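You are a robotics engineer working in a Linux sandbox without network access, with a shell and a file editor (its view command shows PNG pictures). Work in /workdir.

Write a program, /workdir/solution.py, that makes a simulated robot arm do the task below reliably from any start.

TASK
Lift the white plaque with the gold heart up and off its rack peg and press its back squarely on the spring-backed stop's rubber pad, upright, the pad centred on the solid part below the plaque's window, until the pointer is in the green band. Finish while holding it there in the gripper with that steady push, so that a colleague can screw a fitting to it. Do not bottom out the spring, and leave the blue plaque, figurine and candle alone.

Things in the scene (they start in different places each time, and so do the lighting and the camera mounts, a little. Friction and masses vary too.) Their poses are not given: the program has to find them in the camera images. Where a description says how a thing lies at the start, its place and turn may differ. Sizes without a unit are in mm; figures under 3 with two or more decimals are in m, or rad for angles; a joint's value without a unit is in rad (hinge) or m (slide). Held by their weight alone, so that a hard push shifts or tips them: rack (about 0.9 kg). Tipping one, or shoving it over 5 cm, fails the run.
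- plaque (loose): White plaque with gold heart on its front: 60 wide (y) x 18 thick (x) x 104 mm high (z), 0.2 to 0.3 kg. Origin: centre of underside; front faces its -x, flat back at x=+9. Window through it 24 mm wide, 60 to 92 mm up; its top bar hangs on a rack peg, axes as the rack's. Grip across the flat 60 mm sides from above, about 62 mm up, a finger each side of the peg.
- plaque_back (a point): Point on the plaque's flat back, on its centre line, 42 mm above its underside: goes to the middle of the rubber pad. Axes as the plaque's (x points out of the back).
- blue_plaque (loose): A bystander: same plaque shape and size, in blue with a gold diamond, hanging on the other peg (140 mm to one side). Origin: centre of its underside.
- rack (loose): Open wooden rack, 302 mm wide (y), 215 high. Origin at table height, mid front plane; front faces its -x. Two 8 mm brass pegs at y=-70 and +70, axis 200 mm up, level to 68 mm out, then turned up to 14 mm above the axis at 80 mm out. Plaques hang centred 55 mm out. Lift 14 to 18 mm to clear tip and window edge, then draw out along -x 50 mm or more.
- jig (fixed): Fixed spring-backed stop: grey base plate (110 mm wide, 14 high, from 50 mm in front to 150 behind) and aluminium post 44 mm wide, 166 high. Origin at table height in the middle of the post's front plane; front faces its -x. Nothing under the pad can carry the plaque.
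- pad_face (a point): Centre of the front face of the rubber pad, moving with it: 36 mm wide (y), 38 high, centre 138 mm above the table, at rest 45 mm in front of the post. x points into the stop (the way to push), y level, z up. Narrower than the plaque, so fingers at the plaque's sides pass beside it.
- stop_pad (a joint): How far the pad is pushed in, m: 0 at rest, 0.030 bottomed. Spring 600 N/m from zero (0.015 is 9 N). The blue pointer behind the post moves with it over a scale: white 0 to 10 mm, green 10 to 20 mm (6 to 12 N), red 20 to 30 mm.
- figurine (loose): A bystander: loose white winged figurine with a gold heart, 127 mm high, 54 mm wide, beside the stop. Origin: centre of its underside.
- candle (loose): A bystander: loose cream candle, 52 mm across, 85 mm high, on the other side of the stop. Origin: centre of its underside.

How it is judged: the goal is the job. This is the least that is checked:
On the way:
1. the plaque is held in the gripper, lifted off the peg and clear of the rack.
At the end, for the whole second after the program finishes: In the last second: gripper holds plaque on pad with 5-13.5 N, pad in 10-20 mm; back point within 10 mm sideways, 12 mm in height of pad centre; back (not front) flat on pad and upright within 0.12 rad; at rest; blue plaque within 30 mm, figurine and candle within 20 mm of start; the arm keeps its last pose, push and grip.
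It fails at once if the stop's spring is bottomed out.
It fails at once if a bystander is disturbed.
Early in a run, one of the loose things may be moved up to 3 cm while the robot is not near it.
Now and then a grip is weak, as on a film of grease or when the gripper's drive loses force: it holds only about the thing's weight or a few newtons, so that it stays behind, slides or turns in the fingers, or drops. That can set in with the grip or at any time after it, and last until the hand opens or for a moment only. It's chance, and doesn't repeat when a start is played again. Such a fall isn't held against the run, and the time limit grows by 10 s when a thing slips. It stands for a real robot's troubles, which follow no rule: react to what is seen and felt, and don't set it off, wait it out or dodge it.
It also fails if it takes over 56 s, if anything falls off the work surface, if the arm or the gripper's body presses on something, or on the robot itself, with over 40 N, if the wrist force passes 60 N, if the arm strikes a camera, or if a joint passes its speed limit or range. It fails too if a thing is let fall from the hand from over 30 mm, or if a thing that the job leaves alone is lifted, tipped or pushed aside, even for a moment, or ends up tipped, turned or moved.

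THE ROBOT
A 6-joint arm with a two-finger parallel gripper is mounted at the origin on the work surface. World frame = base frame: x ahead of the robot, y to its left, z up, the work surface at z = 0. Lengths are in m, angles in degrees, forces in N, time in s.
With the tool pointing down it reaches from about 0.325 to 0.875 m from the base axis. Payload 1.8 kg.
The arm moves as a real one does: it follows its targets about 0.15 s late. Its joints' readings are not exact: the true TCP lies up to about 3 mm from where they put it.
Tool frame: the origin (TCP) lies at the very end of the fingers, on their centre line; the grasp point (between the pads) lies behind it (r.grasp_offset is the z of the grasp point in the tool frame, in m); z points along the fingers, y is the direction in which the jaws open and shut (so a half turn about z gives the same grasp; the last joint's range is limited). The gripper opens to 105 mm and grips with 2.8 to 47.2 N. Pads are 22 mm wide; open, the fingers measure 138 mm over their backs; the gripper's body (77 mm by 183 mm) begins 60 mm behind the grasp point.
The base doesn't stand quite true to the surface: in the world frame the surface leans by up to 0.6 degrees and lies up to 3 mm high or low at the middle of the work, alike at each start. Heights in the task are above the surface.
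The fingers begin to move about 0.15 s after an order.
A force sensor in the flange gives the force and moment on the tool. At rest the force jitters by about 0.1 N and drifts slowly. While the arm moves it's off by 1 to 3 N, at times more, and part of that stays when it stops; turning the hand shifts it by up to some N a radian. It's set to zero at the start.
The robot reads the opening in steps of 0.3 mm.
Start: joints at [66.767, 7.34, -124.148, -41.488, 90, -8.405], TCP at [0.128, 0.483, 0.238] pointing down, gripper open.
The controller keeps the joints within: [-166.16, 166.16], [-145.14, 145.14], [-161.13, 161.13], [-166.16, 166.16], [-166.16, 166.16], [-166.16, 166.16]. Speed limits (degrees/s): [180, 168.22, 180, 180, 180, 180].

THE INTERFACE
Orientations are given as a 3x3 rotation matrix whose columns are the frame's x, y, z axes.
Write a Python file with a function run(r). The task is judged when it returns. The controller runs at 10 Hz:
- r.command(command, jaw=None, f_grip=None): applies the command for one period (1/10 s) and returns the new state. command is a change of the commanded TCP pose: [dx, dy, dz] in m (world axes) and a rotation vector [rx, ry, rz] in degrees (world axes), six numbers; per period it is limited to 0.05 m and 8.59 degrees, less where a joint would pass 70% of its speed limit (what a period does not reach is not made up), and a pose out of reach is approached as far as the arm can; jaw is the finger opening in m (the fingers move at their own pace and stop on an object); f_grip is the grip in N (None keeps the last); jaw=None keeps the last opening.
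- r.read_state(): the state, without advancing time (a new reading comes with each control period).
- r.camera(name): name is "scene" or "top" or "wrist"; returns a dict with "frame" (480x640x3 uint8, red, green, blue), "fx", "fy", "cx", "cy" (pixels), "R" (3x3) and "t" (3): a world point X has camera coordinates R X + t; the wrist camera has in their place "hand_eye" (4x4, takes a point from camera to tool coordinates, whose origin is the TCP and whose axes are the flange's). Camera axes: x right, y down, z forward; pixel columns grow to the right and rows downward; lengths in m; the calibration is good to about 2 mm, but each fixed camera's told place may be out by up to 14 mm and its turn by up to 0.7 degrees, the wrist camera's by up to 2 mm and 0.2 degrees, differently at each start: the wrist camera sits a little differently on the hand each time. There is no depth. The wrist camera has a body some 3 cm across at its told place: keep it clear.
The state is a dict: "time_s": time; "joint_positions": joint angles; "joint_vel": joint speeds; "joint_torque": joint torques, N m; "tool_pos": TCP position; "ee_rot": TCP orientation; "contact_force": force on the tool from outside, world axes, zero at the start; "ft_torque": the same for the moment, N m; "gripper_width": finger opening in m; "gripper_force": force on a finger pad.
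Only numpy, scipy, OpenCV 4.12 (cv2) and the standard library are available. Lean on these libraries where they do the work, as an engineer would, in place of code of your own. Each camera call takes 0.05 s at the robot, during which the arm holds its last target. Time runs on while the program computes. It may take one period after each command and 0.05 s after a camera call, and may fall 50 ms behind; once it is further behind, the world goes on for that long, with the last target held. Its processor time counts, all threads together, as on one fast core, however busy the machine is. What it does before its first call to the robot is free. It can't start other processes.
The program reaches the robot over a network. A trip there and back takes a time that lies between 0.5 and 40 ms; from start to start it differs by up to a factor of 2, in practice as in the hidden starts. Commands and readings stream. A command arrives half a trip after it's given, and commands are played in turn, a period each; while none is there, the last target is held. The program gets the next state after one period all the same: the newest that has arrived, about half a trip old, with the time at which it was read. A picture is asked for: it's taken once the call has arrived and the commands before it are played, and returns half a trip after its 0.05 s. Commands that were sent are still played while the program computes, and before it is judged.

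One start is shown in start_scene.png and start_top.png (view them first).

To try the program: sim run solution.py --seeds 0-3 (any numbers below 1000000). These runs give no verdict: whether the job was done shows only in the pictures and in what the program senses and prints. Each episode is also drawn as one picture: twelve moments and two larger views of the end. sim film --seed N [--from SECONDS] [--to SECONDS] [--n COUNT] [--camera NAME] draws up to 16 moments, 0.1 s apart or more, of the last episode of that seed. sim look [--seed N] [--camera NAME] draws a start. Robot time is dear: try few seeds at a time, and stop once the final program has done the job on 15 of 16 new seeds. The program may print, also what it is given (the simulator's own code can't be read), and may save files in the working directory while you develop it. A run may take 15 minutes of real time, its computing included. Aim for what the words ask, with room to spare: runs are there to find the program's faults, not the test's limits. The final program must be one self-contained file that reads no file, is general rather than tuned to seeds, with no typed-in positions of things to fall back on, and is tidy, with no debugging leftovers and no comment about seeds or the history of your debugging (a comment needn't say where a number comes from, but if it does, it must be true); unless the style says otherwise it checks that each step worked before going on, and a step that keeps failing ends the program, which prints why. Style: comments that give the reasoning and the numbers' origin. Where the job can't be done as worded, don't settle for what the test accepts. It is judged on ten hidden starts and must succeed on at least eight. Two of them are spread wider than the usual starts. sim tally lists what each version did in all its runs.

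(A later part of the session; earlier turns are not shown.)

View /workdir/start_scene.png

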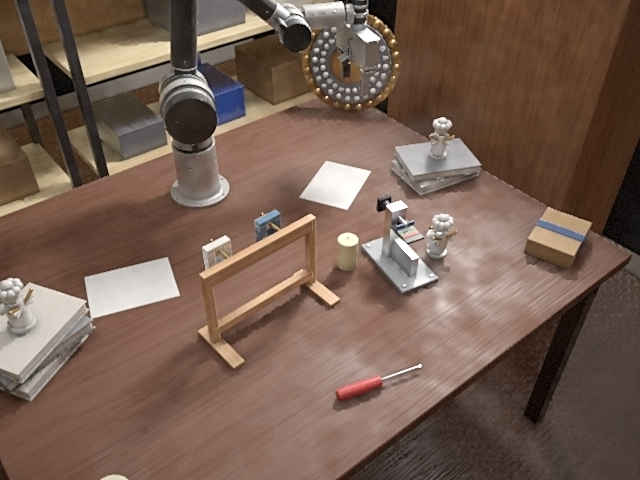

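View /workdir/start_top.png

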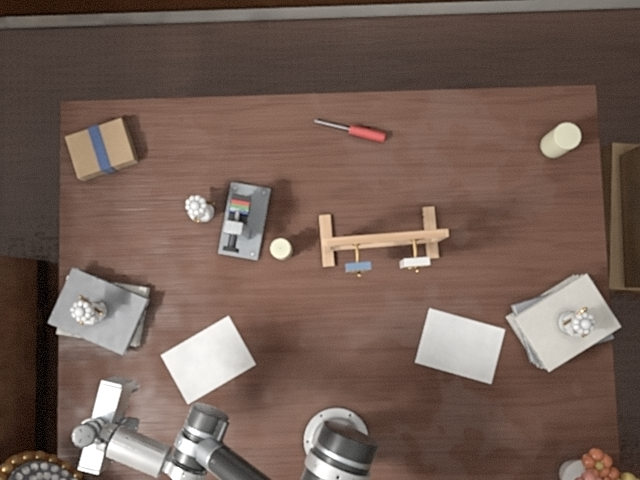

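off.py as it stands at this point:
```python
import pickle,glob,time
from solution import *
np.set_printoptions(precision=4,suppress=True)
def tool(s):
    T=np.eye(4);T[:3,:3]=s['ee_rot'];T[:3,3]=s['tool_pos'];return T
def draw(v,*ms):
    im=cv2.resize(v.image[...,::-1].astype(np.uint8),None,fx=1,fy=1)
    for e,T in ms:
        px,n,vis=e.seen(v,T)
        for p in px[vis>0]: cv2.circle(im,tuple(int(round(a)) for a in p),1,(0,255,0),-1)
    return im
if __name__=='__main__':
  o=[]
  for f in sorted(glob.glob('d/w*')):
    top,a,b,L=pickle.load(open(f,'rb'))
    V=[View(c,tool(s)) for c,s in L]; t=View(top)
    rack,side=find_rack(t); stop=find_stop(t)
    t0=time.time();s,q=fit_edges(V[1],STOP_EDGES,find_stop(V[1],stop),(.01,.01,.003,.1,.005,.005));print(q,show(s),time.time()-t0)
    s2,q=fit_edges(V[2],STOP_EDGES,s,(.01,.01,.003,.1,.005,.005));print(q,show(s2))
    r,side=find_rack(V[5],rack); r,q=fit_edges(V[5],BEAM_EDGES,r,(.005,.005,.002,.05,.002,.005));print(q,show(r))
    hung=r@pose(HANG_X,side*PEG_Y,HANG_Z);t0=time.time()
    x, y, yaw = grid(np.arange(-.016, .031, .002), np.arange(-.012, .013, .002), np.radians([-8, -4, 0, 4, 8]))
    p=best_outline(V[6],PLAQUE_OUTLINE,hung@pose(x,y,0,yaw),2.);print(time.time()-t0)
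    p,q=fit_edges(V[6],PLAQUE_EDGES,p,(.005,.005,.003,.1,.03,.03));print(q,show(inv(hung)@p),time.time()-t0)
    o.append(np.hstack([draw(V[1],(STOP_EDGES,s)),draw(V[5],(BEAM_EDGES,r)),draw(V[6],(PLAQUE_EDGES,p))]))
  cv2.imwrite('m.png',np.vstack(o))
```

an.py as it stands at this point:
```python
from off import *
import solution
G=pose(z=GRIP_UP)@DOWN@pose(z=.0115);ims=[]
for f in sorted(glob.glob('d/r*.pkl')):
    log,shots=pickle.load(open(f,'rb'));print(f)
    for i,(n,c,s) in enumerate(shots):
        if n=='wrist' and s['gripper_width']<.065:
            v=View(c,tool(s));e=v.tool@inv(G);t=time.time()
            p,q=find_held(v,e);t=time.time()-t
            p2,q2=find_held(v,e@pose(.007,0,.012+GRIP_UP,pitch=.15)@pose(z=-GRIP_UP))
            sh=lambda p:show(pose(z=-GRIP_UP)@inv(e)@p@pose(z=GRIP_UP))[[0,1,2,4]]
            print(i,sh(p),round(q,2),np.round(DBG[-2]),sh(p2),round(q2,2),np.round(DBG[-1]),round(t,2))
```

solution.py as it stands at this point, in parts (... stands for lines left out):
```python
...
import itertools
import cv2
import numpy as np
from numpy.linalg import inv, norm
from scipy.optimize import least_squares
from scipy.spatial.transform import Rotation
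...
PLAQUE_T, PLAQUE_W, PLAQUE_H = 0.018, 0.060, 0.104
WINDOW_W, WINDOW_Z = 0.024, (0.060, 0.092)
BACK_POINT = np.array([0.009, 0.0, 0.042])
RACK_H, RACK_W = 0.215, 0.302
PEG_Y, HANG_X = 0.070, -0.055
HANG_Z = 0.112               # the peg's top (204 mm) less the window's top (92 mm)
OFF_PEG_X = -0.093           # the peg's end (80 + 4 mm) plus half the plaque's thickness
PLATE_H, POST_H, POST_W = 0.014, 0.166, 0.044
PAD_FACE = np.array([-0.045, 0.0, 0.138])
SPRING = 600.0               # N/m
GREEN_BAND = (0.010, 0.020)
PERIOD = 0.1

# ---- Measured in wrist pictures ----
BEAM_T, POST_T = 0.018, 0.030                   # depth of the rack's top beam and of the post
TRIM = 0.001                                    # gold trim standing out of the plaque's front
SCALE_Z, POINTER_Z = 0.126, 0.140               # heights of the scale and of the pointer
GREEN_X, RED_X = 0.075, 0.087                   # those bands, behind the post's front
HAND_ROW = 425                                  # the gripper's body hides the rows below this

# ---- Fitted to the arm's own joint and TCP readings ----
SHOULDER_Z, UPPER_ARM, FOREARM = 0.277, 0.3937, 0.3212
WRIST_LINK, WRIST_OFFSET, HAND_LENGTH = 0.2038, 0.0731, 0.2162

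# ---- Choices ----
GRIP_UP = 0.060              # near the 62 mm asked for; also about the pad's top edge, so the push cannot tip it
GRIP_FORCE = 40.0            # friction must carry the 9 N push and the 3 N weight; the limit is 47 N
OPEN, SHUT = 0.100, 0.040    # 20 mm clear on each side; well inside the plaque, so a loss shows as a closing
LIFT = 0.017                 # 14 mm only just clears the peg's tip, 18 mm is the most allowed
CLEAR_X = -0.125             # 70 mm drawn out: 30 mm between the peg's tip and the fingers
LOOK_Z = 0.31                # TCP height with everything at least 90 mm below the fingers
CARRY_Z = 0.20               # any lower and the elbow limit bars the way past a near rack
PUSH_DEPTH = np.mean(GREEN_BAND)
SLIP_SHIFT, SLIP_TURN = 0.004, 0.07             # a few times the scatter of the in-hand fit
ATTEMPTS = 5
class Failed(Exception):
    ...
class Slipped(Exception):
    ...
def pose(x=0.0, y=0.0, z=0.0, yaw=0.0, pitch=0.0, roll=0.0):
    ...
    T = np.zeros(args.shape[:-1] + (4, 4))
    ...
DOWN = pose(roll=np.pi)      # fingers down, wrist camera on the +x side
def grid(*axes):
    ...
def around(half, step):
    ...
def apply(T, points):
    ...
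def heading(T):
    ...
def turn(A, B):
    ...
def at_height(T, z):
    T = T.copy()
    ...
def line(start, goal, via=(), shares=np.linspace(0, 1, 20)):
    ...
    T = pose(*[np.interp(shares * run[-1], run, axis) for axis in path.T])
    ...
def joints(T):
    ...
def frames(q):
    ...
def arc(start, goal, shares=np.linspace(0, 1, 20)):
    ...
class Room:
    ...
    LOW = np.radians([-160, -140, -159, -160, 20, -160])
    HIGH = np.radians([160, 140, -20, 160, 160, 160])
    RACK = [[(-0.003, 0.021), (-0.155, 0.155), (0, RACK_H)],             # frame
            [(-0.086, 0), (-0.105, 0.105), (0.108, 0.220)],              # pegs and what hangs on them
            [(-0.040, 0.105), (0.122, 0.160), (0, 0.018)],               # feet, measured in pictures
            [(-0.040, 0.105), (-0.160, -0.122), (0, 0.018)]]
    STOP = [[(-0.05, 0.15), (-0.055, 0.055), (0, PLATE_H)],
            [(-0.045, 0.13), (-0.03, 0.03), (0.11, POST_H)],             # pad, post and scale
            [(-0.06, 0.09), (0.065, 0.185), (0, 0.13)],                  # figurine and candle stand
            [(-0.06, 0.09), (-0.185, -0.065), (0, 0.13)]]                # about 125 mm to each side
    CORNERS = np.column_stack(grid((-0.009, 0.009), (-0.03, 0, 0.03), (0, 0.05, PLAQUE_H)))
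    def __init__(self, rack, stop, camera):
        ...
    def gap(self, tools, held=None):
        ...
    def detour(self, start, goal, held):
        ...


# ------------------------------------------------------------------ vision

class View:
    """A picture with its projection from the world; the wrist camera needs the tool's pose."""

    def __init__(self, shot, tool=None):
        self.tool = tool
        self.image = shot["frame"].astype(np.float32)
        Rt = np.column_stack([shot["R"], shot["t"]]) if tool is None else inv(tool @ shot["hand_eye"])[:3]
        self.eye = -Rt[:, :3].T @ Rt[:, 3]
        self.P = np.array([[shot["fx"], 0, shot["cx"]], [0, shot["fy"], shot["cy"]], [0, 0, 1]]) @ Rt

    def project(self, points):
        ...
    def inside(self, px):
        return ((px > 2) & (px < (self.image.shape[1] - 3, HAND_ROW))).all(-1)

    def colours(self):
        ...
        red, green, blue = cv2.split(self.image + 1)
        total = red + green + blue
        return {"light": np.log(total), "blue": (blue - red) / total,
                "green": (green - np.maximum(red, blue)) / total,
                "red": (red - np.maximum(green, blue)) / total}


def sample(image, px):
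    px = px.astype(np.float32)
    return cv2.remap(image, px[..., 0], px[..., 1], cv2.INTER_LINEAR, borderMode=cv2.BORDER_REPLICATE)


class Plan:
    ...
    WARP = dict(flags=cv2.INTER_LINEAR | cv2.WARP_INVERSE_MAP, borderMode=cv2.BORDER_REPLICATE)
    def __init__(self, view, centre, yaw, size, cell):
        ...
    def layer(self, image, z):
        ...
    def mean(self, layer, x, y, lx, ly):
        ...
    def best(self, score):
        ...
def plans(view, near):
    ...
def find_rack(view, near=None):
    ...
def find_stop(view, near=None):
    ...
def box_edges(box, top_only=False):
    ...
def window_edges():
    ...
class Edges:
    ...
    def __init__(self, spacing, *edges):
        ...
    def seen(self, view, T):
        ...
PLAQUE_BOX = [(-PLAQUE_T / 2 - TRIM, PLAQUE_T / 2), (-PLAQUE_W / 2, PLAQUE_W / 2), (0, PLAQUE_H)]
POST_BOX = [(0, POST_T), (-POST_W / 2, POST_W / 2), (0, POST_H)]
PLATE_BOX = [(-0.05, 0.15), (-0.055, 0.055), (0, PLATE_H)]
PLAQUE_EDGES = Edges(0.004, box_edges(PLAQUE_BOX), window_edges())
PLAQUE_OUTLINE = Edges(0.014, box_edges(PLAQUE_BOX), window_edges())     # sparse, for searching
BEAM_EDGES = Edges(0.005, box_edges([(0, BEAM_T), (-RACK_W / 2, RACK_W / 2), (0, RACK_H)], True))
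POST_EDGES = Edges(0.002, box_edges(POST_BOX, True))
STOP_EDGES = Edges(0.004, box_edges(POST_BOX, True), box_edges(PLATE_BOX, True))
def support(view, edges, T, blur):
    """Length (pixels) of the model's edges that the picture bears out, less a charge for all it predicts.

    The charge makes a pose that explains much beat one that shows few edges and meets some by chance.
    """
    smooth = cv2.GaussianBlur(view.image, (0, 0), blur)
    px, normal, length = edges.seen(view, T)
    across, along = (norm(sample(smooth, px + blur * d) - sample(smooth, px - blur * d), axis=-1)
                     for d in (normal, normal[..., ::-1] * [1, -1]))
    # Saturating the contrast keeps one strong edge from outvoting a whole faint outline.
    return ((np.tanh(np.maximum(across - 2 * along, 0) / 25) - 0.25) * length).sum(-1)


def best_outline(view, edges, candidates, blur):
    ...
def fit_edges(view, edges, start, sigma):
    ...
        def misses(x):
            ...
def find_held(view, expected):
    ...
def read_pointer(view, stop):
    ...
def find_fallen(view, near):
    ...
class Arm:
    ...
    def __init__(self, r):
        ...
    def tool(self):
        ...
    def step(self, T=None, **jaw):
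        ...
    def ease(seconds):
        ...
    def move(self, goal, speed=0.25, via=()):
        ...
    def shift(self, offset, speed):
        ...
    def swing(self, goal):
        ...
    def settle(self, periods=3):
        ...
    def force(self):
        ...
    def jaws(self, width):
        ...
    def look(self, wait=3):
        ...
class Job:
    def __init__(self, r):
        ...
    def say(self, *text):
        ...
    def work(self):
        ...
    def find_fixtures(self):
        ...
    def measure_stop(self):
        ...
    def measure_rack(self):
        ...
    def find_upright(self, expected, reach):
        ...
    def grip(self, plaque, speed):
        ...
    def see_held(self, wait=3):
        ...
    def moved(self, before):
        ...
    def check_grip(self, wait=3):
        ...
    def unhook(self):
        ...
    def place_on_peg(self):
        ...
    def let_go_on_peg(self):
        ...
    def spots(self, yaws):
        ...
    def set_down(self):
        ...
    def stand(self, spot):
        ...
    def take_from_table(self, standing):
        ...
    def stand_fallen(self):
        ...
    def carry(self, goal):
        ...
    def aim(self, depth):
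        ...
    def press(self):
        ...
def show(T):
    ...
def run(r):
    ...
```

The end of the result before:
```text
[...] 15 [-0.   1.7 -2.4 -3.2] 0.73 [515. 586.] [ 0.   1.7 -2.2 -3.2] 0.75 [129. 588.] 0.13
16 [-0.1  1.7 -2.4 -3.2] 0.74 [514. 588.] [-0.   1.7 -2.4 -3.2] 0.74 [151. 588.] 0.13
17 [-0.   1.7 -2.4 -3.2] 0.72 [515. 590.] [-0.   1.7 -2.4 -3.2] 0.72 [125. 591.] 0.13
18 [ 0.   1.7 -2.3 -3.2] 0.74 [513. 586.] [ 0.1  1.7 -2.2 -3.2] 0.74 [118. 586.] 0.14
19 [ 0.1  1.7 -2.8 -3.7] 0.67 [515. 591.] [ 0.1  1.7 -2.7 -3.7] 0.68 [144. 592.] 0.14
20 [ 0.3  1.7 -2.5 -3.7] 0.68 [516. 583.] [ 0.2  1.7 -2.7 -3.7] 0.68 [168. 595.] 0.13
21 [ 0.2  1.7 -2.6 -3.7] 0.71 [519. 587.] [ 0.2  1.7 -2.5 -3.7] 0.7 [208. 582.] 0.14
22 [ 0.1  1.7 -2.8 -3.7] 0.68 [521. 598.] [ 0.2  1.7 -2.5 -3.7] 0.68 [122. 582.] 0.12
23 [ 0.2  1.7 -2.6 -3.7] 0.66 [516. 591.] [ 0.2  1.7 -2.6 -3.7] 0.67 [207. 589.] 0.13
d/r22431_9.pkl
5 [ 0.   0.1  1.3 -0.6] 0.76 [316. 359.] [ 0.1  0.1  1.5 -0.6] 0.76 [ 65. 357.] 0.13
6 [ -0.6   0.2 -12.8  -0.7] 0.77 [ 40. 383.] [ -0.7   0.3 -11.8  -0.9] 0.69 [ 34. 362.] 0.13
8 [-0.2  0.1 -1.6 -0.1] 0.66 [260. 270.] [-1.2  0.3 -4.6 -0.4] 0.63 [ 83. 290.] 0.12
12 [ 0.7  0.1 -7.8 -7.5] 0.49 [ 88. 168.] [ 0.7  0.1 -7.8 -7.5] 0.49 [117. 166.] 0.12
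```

```bash
cd /workdir; cat > an.py <<'E'
from off import *
G=pose(z=GRIP_UP)@DOWN@pose(z=.0115);ims=[]
UP=Edges(.003,[e for e in box_edges(PLAQUE_BOX[:2]+[(.06,PLAQUE_H)]) if e[1][2]>.061],window_edges())
rng=np.random.default_rng(0)
for f in sorted(glob.glob('d/r*.pkl')):
    log,shots=pickle.load(open(f,'rb'));print(f);ref=None
    for i,(n,c,s) in enumerate(shots):
        if n=='wrist' and s['gripper_width']<.065:
            v=View(c,tool(s))
            if ref is None: ref=inv(v.tool)@fit_edges(v,PLAQUE_EDGES,v.tool@inv(G),(0.005, 0.001, 0.005, 1e-4, 0.1, 1e-4))[0]
            def g(e):
                p,q=fit_edges(v,UP,e,(.005,1e-4,.005,1e-4,1e-4,1e-4));return norm((inv(e)@p)[:3,3])*1e3,q,support(v,UP,p[None],1.2)[0]
            e=v.tool@ref; bad=[]
            for k in range(25):
                a=rng.uniform(0,6.28);d=rng.uniform(.005,.02);x,z,pt=d*np.cos(a),d*np.sin(a),rng.normal(0,.05)
                r=g(e@pose(x,0,z+GRIP_UP,pitch=pt)@pose(z=-GRIP_UP))
                if r[0]<2.5: bad.append((*r,x*1e3,z*1e3,pt*57))
            print(i,np.round(g(e),2),len(bad),np.round(max(bad,key=lambda b:b[1]),2) if bad else '')
E
python3 an.py
```

```text
d/r21983_41.pkl
4 [  0.07   0.77 259.97] 3 [  2.25   0.46  51.09  -2.32 -12.67   1.01]
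5 [  0.24   0.85 290.57] 6 [  1.51   0.5   69.18   0.57 -12.45   0.54]
6 [  0.56   0.81 360.8 ] 3 [ 2.22  0.51 63.35  1.52 -9.51 -0.67]
7 [  1.02   0.8  420.64] 5 [  2.48   0.54  38.87   2.36 -12.05   0.58]
8 [  1.05   0.91 507.16] 6 [ 0.58  0.41 70.92  0.32 13.61  0.67]
9 [  1.16   0.83 480.32] 1 [  2.26   0.47 111.61  -2.67  -7.47   2.72]
10 [  1.03   0.83 501.07] 2 [ 2.14  0.52 93.02 13.62 -3.48  1.03]
11 [  1.04   0.84 466.29] 3 [ 1.79  0.39 73.6  -0.5   5.07 -2.29]
d/r21983_60.pkl
4 [  0.29   0.9  483.65] 2 [  1.13   0.45 135.68   0.3   17.09  -4.84]
5 [  0.76   0.94 533.38] 2 [ 1.77  0.33 20.74  7.53 -9.34  3.71]
6 [  0.68   0.9  536.3 ] 1 [ 1.    0.34 -7.93 13.15 13.21  1.22]
7 [  0.58   0.95 525.85] 3 [  2.1    0.47  95.13   1.24 -12.13  -3.61]
8 [  0.47   0.83 499.  ] 4 [  1.97   0.44  85.06 -10.11   7.16   1.91]
9 [  0.52   0.87 502.08] 2 [  1.55   0.45 147.83   0.71  17.37  -0.88]
10 [  0.48   0.83 497.54] 3 [ 0.56  0.42 93.67 -0.38 -9.01  3.24]
11 [  0.54   0.83 507.35] 2 [  0.92   0.3  -54.5   12.2    4.97   4.66]
d/r21984_35.pkl
4 [  0.64   0.62 264.36] 6 [  1.69   0.42  52.71  -3.94 -10.88   3.84]
5 [  0.33   0.82 466.  ] 6 [ 2.37  0.46 -2.21 13.92  3.65 -0.92]
6 [  0.68   0.62 370.88] 4 [  1.78   0.64 244.23  10.92  16.69   4.07]
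7 [  0.65   0.81 446.05] 3 [ 2.34  0.42 42.31 14.68 -8.94  2.79]
8 [  0.86   0.91 446.74] 2 [ 1.05  0.45 55.56  0.16 18.62  0.51]
9 [  0.96   0.62 372.64] 7 [  2.31   0.48  97.25  -1.16 -12.28  -1.56]
10 [  0.95   0.83 408.96] 4 [  1.27   0.48  68.73   1.27 -16.62  -5.74]
11 [  0.89   0.83 403.93] 3 [ 1.39  0.5  50.42 -0.96 16.85  0.07]
d/r22162_2.pkl
d/r22422_77.pkl
5 [  0.3    0.79 278.28] 5 [ 2.14  0.42 40.89 -1.63 11.38  0.43]
6 [  0.2    0.88 286.86] 6 [ 1.1   0.42 -9.86  2.1  14.8  -4.7 ]
7 [  0.11   0.89 283.92] 4 [ 1.68  0.44  0.51 12.68  6.75  0.87]
8 [  0.12   0.83 242.68] 6 [ 2.15  0.4  22.56  1.16 -6.01 -0.29]
9 [  0.31   0.89 241.19] 2 [  1.7    0.23 -17.38  -1.59 -11.55   5.05]
10 [  0.73   0.94 338.8 ] 3 [ 0.49  0.32 11.1  15.27 -6.56 -1.82]
11 [  0.38   0.93 343.32] 3 [ 0.68  0.41 58.97 -0.85 12.89  0.17]
12 [  0.08   0.76 259.35] 8 [ 1.77  0.47 16.51  9.64 15.89  0.84]
13 [  0.3   0.8 255.9] 2 [ 0.66  0.31 -8.54  0.39 15.11 -3.  ]
14 [  0.85   0.73 238.99] 2 [  2.47   0.46  10.79  -0.48 -12.9   -2.41]
15 [  1.     0.77 246.73] 2 [ 1.47  0.45  1.53 10.74 -4.63  3.32]
16 [  0.85   0.75 252.55] 7 [  1.05   0.49  16.69   2.59 -10.49  -1.59]
d/r22424_7.pkl
5 [  0.4    0.78 176.35] 2 [  2.02   0.42 -47.39   9.91  -5.74   6.61]
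6 [  0.65   0.94 191.76] 10 [  2.25   0.56 135.7    6.2   -0.44   1.01]
7 [  0.61   0.93 186.11] 6 [  2.39   0.48  68.44   2.35 -10.97  -5.47]
8 [  0.29   0.85 163.58] 4 [  0.84   0.54 156.7    0.59  14.2   -1.37]
9 [  0.49   0.78 198.27] 3 [ 2.4   0.31 -0.29  0.05 10.45  3.63]
10 [  1.71   0.66 262.96] 4 [  1.33   0.49 115.49  -9.9    8.34   1.69]
11 [  1.85   0.67 228.92] 7 [  2.42   0.54 102.02   5.89  -8.94  -0.49]
12 [  1.     0.66 198.96] 6 [  0.91   0.66 142.68   5.09  -0.95  -5.74]
13 [  1.53   0.73 237.42] 2 [  2.25   0.59 164.83   6.39   0.47   0.67]
14 [  1.2    0.72 273.2 ] 7 [  1.22   0.57 112.35 -10.92   2.22  -2.87]
15 [  1.18   0.69 264.63] 4 [ 2.21  0.52 69.98  4.85 -6.    2.89]
16 [  1.1    0.7  257.59] 4 [  1.53   0.48 158.76   1.67   8.75  -4.74]
17 [  1.42   0.74 251.22] 8 [  2.14   0.59 160.74   4.76   1.55   1.35]
18 [  1.17   0.76 293.39] 6 [  1.83   0.58 217.98   5.36   1.07   2.8 ]
19 [  1.16   0.76 295.34] 6 [  1.95   0.53 216.15   1.    16.97  -2.01]
d/r22430_36.pkl
5 [  0.36   0.91 406.  ] 2 [  1.28   0.45  46.79   9.6  -12.42  -2.1 ]
6 [  0.81   0.97 419.53] 3 [  1.99   0.41 112.55  -0.89  12.28  -2.19]
7 [  0.61   0.94 430.  ] 1 [  1.8    0.53 193.23   2.82  15.4   -4.09]
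8 [  0.66   0.94 406.99] 4 [ 1.84  0.46 47.18 -2.3  -9.18  2.36]
9 [  0.76   0.99 424.85] 5 [  1.91   0.5  200.04  -0.27  15.96  -2.08]
10 [  0.51   0.95 380.11] 5 [  0.98   0.43 111.2    0.55  12.33  -2.06]
11 [  0.8    1.   396.96] 4 [  0.88   0.58 134.34   7.89  14.55   3.99]
12 [  0.5    0.98 422.43] 2 [ 1.66  0.38 43.65 18.5   7.01  5.41]
13 [  0.46   0.94 428.4 ] 1 [  1.08   0.39 108.    -1.61  -4.97   8.59]
14 [  0.42   0.88 422.67] 5 [ 1.82  0.46 58.85 -2.44 -7.01  4.15]
15 [  0.42   0.86 422.66] 1 [   0.86    0.11 -119.03   16.4     4.97    1.94]
16 [  0.4    0.86 421.48] 2 [  0.88   0.53 157.36  -0.25  17.48  -0.88]
17 [  0.38   0.86 421.79] 4 [  1.92   0.47  95.37   1.16 -11.06  -1.34]
18 [  0.4    0.86 422.21] 2 [  0.98   0.32 -14.19  17.23   3.21   4.48]
19 [  0.41   0.91 426.99] 4 [ 1.7   0.42 97.62  0.9  13.71 -0.96]
20 [  0.4    0.88 426.54] 4 [  1.75   0.49  83.92  -0.34 -11.05   3.55]
21 [  0.41   0.91 426.09] 4 [  2.37   0.48  82.86   1.48 -10.29   3.03]
22 [  0.42   0.93 427.03] 0 
23 [  0.36   0.9  426.05] 3 [ 0.15  0.49 83.66 -0.97 -9.39  3.45]
d/r22431_9.pkl
5 [  0.09   0.72 247.91] 6 [ 0.68  0.52 75.38  1.08 11.08 -2.06]
6 [ 0.48  0.32 12.58] 9 [  0.24   0.76 275.94  -1.86 -10.09   3.01]
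8 [  2.58   0.6  226.7 ] 8 [  1.71   0.58 207.45   1.98  -7.05  -4.17]
12 [  2.77   0.54 127.14] 2 [  1.91   0.64 164.2   -4.29  -5.67  -0.63]
```

```bash
cd /workdir; cat > an.py <<'E'
from off import *
import solution
from multiprocessing import Pool
cv2.setNumThreads(1)
G=pose(z=GRIP_UP)@DOWN@pose(z=.0115);ims=[]
ed=lambda:([e for e in box_edges(PLAQUE_BOX[:2]+[(.06,PLAQUE_H)]) if e[1][2]>.061],window_edges())
UP=Edges(.003,*ed());UO=Edges(.009,*ed())
x, z, pitch = grid(around(0.016, 0.0015), np.arange(-0.03, 0.013, 0.002), np.radians(around(8, 8)))
SL=pose(x, 0, z + PLAQUE_H, pitch=pitch) @ pose(z=-PLAQUE_H)
def g(v,e):
    fits=[fit_edges(v,UP,s,(.005,1e-4,.005,1e-4,1e-4,1e-4)) for s in (e,best_outline(v,UO,e@SL,2.))]
    n,f=support(v,UP,np.array([a[0] for a in fits]),1.2)
    p,q=fits[int(f>n+40)]
    return norm(apply(inv(e)@p,[0,0,PLAQUE_H])-[0,0,PLAQUE_H])*1e3,q,n,f
def do(f):
    rng=np.random.default_rng(0);out=[f]
    log,shots=pickle.load(open(f,'rb'));ref=None
    for i,(n,c,s) in enumerate(shots):
        if n=='wrist' and s['gripper_width']<.065:
            v=View(c,tool(s))
            if ref is None: ref=inv(v.tool)@fit_edges(v,PLAQUE_EDGES,v.tool@inv(G),(0.005, 0.001, 0.005, 1e-4, 0.1, 1e-4))[0]
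            e=v.tool@ref; bad=[]
            for k in range(10):
                a=rng.uniform(0,6.28);d=rng.uniform(.005,.012);x,z,pt=d*np.cos(a),d*np.sin(a),rng.normal(0,.05)
                r=g(v,e@pose(x,0,z+PLAQUE_H,pitch=pt)@pose(z=-PLAQUE_H))
                if r[0]<3: bad.append(np.round((*r,x*1e3,z*1e3,pt*57),1))
            t=time.time();r=g(v,e)
            out.append(f"{i} {np.round(r,2)} {time.time()-t:.2f} {bad}")
    return '\n'.join(out)
print('\n'.join(Pool(4).map(do,sorted(glob.glob('d/r*.pkl')))))
E
OMP_NUM_THREADS=1 python3 an.py
```

```text
d/r21983_41.pkl
4 [  0.07   0.77 259.97 264.75] 0.06 []
5 [  0.24   0.85 290.57 293.26] 0.06 []
6 [  0.56   0.81 360.8  365.65] 0.06 []
7 [  1.31   0.84 420.64 480.35] 0.06 []
8 [  1.05   0.91 507.16 507.25] 0.06 []
9 [  1.16   0.83 480.32 480.43] 0.06 []
10 [  1.03   0.83 501.07 503.46] 0.08 []
11 [  1.04   0.84 466.29 466.36] 0.06 []
d/r21983_60.pkl
4 [  0.29   0.9  483.65 408.97] 0.13 []
5 [  0.76   0.94 533.38 435.42] 0.06 []
6 [  0.69   0.9  536.3  397.96] 0.06 []
7 [  0.58   0.95 525.85 415.59] 0.06 []
8 [  0.47   0.83 499.   423.6 ] 0.06 []
9 [  0.52   0.87 502.08 418.64] 0.06 []
10 [  0.48   0.83 497.54 415.8 ] 0.14 []
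11 [  0.54   0.83 507.35 420.42] 0.09 []
d/r21984_35.pkl
4 [  0.64   0.62 264.36 289.25] 0.16 []
5 [  0.33   0.82 466.   402.79] 0.14 []
6 [  0.68   0.62 370.88 346.57] 0.07 []
7 [  0.65   0.81 446.05 365.81] 0.06 []
8 [  0.86   0.91 446.74 297.7 ] 0.06 []
9 [  0.96   0.62 372.64 324.45] 0.06 []
10 [  0.95   0.83 408.96 316.94] 0.06 []
11 [  0.89   0.83 403.93 285.35] 0.06 []
d/r22162_2.pkl
d/r22422_77.pkl
5 [  0.3    0.79 278.28 262.39] 0.09 []
6 [  0.2    0.88 286.86 295.57] 0.17 []
7 [  0.11   0.89 283.92 296.09] 0.09 []
8 [  0.12   0.83 242.68 256.76] 0.07 []
9 [  0.31   0.89 241.19 245.54] 0.06 []
10 [  0.73   0.94 338.8  338.78] 0.06 []
11 [  0.38   0.93 343.32 345.57] 0.12 []
12 [  0.08   0.76 259.35 253.69] 0.05 []
13 [  0.3    0.8  255.9  259.87] 0.09 []
14 [  0.85   0.73 238.99 245.52] 0.06 []
15 [  1.     0.77 246.73 251.94] 0.11 []
16 [  0.85   0.75 252.55 253.6 ] 0.05 []
d/r22424_7.pkl
5 [  5.41   0.69 176.35 228.84] 0.15 []
6 [  0.65   0.94 191.76 185.73] 0.05 [array([  2. ,   0.5, 160.8, 149.3,   5.1,  -4.2,   5.6])]
7 [  0.61   0.93 186.11 186.96] 0.06 []
8 [  0.29   0.85 163.58  62.14] 0.06 [array([  2.8,   0.5, 105.2, 108.1,   4.8,  -2.2,   1.8]), array([  2.8,   0.5, 139.2, 188.1,  -3.9,  -3.4,  -1.7]), array([  1.5,   0.5, 118.1, 119.4,   4.9,  -2.4,   4. ])]
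9 [  0.49   0.78 198.27 214.64] 0.07 []
10 [  6.36   0.78 262.96 316.76] 0.07 []
11 [  6.39   0.79 228.92 300.62] 0.08 [array([  2.9,   0.8,  95.1, 300. ,   8.9,  -1. ,  -0.1]), array([  1. ,   0.7, 147. , 302.8,   5.3,  -1.3,  -1.4])]
12 [  6.16   0.72 198.96 289.47] 0.06 []
13 [  6.32   0.75 237.42 286.99] 0.06 [array([  1.2,   0.6, 224.2, 244.5,   4.7,  -2.8,   5. ])]
14 [  1.2    0.72 273.2  276.55] 0.06 []
15 [  1.18   0.69 264.63 268.45] 0.07 []
16 [  1.1    0.7  257.59 269.09] 0.06 []
17 [  1.42   0.74 251.22 260.69] 0.06 [array([  2.4,   0.8, 229.4, 311.2,   9. ,   1. ,   2.8]), array([  1.5,   0.8, 217.5, 312.5,   5.7,  -0.9,   2.7])]
18 [  1.18   0.76 293.39 293.92] 0.06 [array([  1.7,   0.7, 149.1, 268. ,   5.2,  -2.2,   0.3])]
19 [  1.16   0.76 295.34 284.64] 0.06 []
d/r22430_36.pkl
5 [  0.37   0.91 406.   405.6 ] 0.05 []
6 [  0.81   0.97 419.53 440.88] 0.06 []
7 [  0.61   0.94 430.   445.59] 0.14 []
8 [  0.66   0.94 406.99 430.44] 0.06 []
9 [  0.76   0.99 424.85 414.88] 0.06 []
10 [  0.51   0.95 380.11 374.64] 0.05 []
11 [  0.8    1.   396.96 431.65] 0.08 []
12 [  0.5    0.98 422.43 421.96] 0.06 []
13 [  0.46   0.94 428.4  427.03] 0.06 []
14 [  0.43   0.88 422.67 438.58] 0.06 []
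15 [  0.42   0.86 422.66 437.36] 0.06 []
16 [  0.4    0.86 421.48 436.59] 0.06 []
17 [  0.39   0.86 421.79 435.98] 0.06 []
18 [  0.4    0.86 422.21 436.06] 0.06 []
19 [  0.41   0.91 426.99 431.52] 0.06 []
20 [  0.4    0.88 426.54 426.45] 0.06 []
21 [  0.41   0.91 426.09 424.82] 0.07 []
22 [  0.42   0.93 427.03 426.4 ] 0.06 []
23 [  0.36   0.9  426.05 423.78] 0.06 []
d/r22431_9.pkl
5 [  1.04   0.81 247.91 298.14] 0.08 []
6 [ 13.05   0.89  12.58 339.18] 0.06 []
8 [  2.58   0.6  226.7  229.16] 0.08 []
12 [  9.68   0.61 127.14 195.3 ] 0.06 []
```

```bash
cd /workdir; cat > an2.py <<'E'
from off import *
G=pose(z=GRIP_UP)@DOWN@pose(z=.0115);o=[]
for f,idx in (('d/r22424_7.pkl',(5,8,11)),('d/r22430_36.pkl',(5,11,14))):
  log,shots=pickle.load(open(f,'rb'));ims=[]
  for i in idx:
    v=View(shots[i][1],tool(shots[i][2]));p,q=fit_edges(v,PLAQUE_EDGES,v.tool@inv(G),(0.005, 0.001, 0.005, 1e-4, 0.1, 1e-4))
    im=cv2.resize(shots[i][1]['frame'][225:445,210:470,::-1],None,fx=2.5,fy=2.5,interpolation=cv2.INTER_CUBIC)
    px,n,l=PLAQUE_EDGES.seen(v,p)
    for a in (px[l>0]-[210,225]+.5)*2.5-.5: cv2.circle(im,tuple(int(round(b)) for b in a),1,(0,255,0),-1)
    ims.append(im)
  o.append(np.hstack(ims))
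cv2.imwrite('m.png',np.vstack(o))
E
python3 an2.py
```

View /workdir/m.png

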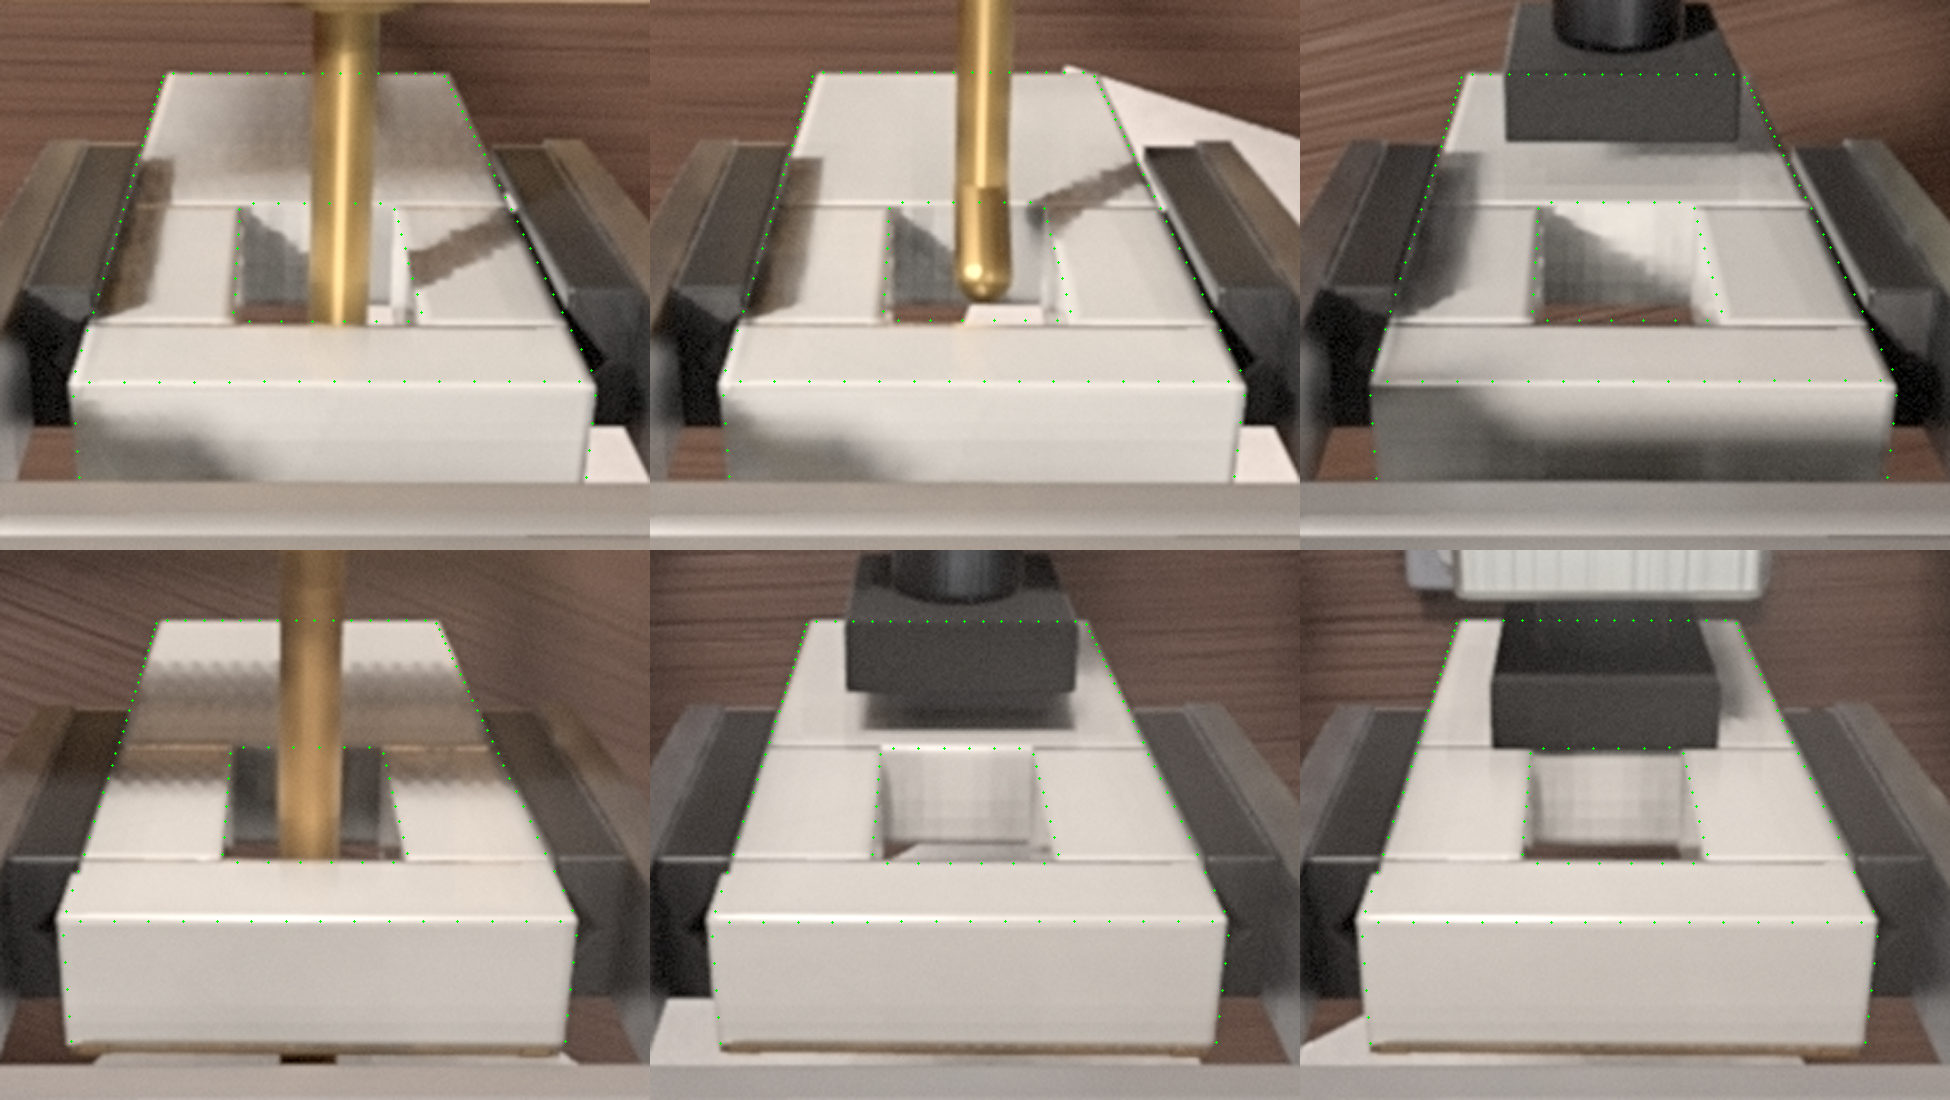

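```bash
cd /workdir; python3 - <<'E'
s=open('solution.py').read()
s=s.replace("HAND_ROW = 425                                  # the gripper's body hides the rows below this\n","HAND_ROWS = (405, 445)                          # the edge of the gripper's body lies between these rows\n")
s=s.replace('''    def __init__(self, shot, tool=None):
        self.tool = tool
''','''    def __init__(self, shot, tool=None, last_row=477):
        self.tool, self.last_row = tool, last_row
''').replace("- 3, HAND_ROW)","- 3, self.last_row)")
s=s.replace('''def sample(image''','''def last_free_row(shot):
    """The lowest row of a wrist picture that is safely above the gripper's body; the mount varies."""
    first, last = HAND_ROWS
    strip = shot["frame"][first:last, 220:420].astype(float)           # between the open fingers
    steps = np.median(norm(strip[2:] - strip[:-2], axis=-1), axis=1)
    return first + np.argmax(steps > steps.max() / 3) - 4


def sample(image''')
open('solution.py','w').write(s)
E
cat > an2.py <<'E'
from off import *
o=[]
for f in sorted(glob.glob('d/r*.pkl')):
    log,shots=pickle.load(open(f,'rb'))
    w=[c for n,c,s in shots if n=='wrist' and s['gripper_width']>.09]
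    print(f,[last_free_row(c) for c in w])
    if w: o.append(cv2.resize(w[0]['frame'][400:450,220:420,::-1],None,fx=1,fy=8,interpolation=0))
cv2.imwrite('m.png',np.hstack(o))
E
python3 an2.py; sed -i 's/v=View(c,tool(s))/v=View(c,tool(s),last_free_row(shots[0][1] if shots[0][0]=="wrist" else shots[1][1]))/' an.py;  OMP_NUM_THREADS=1 python3 an.py | awk '/pkl/ || /array/ || $3+0>2.0'
```

View /workdir/m.png

```text
d/r21983_41.pkl [np.int64(426), np.int64(426), np.int64(426)]
d/r21983_60.pkl [np.int64(425), np.int64(425), np.int64(425)]
d/r21984_35.pkl [np.int64(428), np.int64(428), np.int64(427)]
d/r22162_2.pkl []
d/r22422_77.pkl [np.int64(427), np.int64(426), np.int64(426), np.int64(426)]
d/r22424_7.pkl [np.int64(411), np.int64(412), np.int64(411), np.int64(412)]
d/r22430_36.pkl [np.int64(425), np.int64(425), np.int64(425), np.int64(425)]
d/r22431_9.pkl [np.int64(401), np.int64(423), np.int64(437), np.int64(423), np.int64(423), np.int64(423), np.int64(423), np.int64(423)]
d/r21983_41.pkl
d/r21983_60.pkl
d/r21984_35.pkl
d/r22162_2.pkl
d/r22422_77.pkl
d/r22424_7.pkl
10 [  1.76   0.66 268.82 269.75] 0.06 [array([  2.5,   0.5, 151.7,  80.7,   1.1,  -7.1,  -0.7]), array([  1. ,   0.6, 152.2,  86.7,  -0.1, -11. ,  -5.5])]
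11 [  1.82   0.68 233.54 133.28] 0.10 [array([  0.9,   0.6, 151.7, 141.6,   1.7, -11.7,  -3.7])]
12 [  2.03   0.75 202.94 263.53] 0.07 []
d/r22430_36.pkl
d/r22431_9.pkl
6 [ 12.95   0.89  23.78 337.21] 0.21 []
8 [  3.54   0.71 230.76 214.9 ] 0.13 []
```

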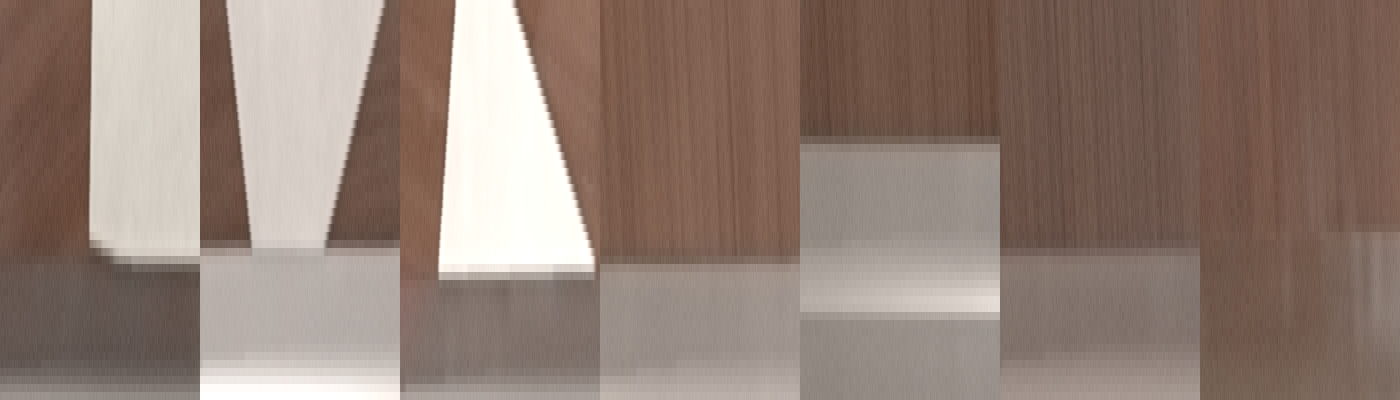

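```bash
cd /workdir; sed -i 's/last_free_row(shots.*\[1\]))/406)/' an.py; grep -n "v=View" an.py; F='/pkl/ || /array/ || $3+0>2.0';  OMP_NUM_THREADS=1 python3 an.py | awk "$F"
python3 - <<'E'
s=open('solution.py').read()
s=s.replace('''    across, along = (norm(sample(smooth, px + blur * d) - sample(smooth, px - blur * d), axis=-1)
                     for d in (normal, normal[..., ::-1] * [1, -1]))
''','''    middle = sample(smooth, px)
    # Either a step or a thin line counts: between two white faces only the bevel's gleam shows.
    across, along = (sum(norm(sample(smooth, px + side * 1.5 * blur * d) - middle, axis=-1) for side in (1, -1))
                     for d in (normal, normal[..., ::-1] * [1, -1]))
''')
open('solution.py','w').write(s)
E
echo; OMP_NUM_THREADS=1 python3 an.py | awk "$F"
```

```text
20:            v=View(c,tool(s),406)
d/r21983_41.pkl
d/r21983_60.pkl
d/r21984_35.pkl
d/r22162_2.pkl
d/r22422_77.pkl
d/r22424_7.pkl
10 [  1.91   0.7  269.77 265.44] 0.14 [array([  1.7,   0.6, 121.8,  77. ,   1.1,  -7.1,  -0.7]), array([  0.9,   0.6, 152.8,  82.3,  -0.1, -11. ,  -5.5])]
11 [  1.84   0.69 232.54 135.51] 0.14 [array([  0.9,   0.6, 148.8, 141.3,   1.7, -11.7,  -3.7])]
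12 [  2.14   0.72 211.77 265.5 ] 0.11 []
d/r22430_36.pkl
d/r22431_9.pkl
6 [ 12.95   0.89  20.16 337.21] 0.10 []
8 [  3.71   0.64 216.25 240.52] 0.10 []

d/r21983_41.pkl
d/r21983_60.pkl
d/r21984_35.pkl
d/r22162_2.pkl
d/r22422_77.pkl
d/r22424_7.pkl
10 [  1.91   0.7  340.83 340.81] 0.06 [array([  0.9,   0.6, 185.1, 184.6,  -0.1, -11. ,  -5.5])]
13 [  1.49   0.74 321.09 306.89] 0.07 [array([  2.5,   0.5, 139.9, 185.8,  -4.2,   2.8,   2.2])]
d/r22430_36.pkl
d/r22431_9.pkl
6 [ 12.11   0.68  57.92 365.5 ] 0.06 [array([  2.5,   0.8, 366.1, 365.2,  -1.6,  -8.5,   1. ])]
8 [  3.71   0.64 328.66 301.58] 0.06 []
```

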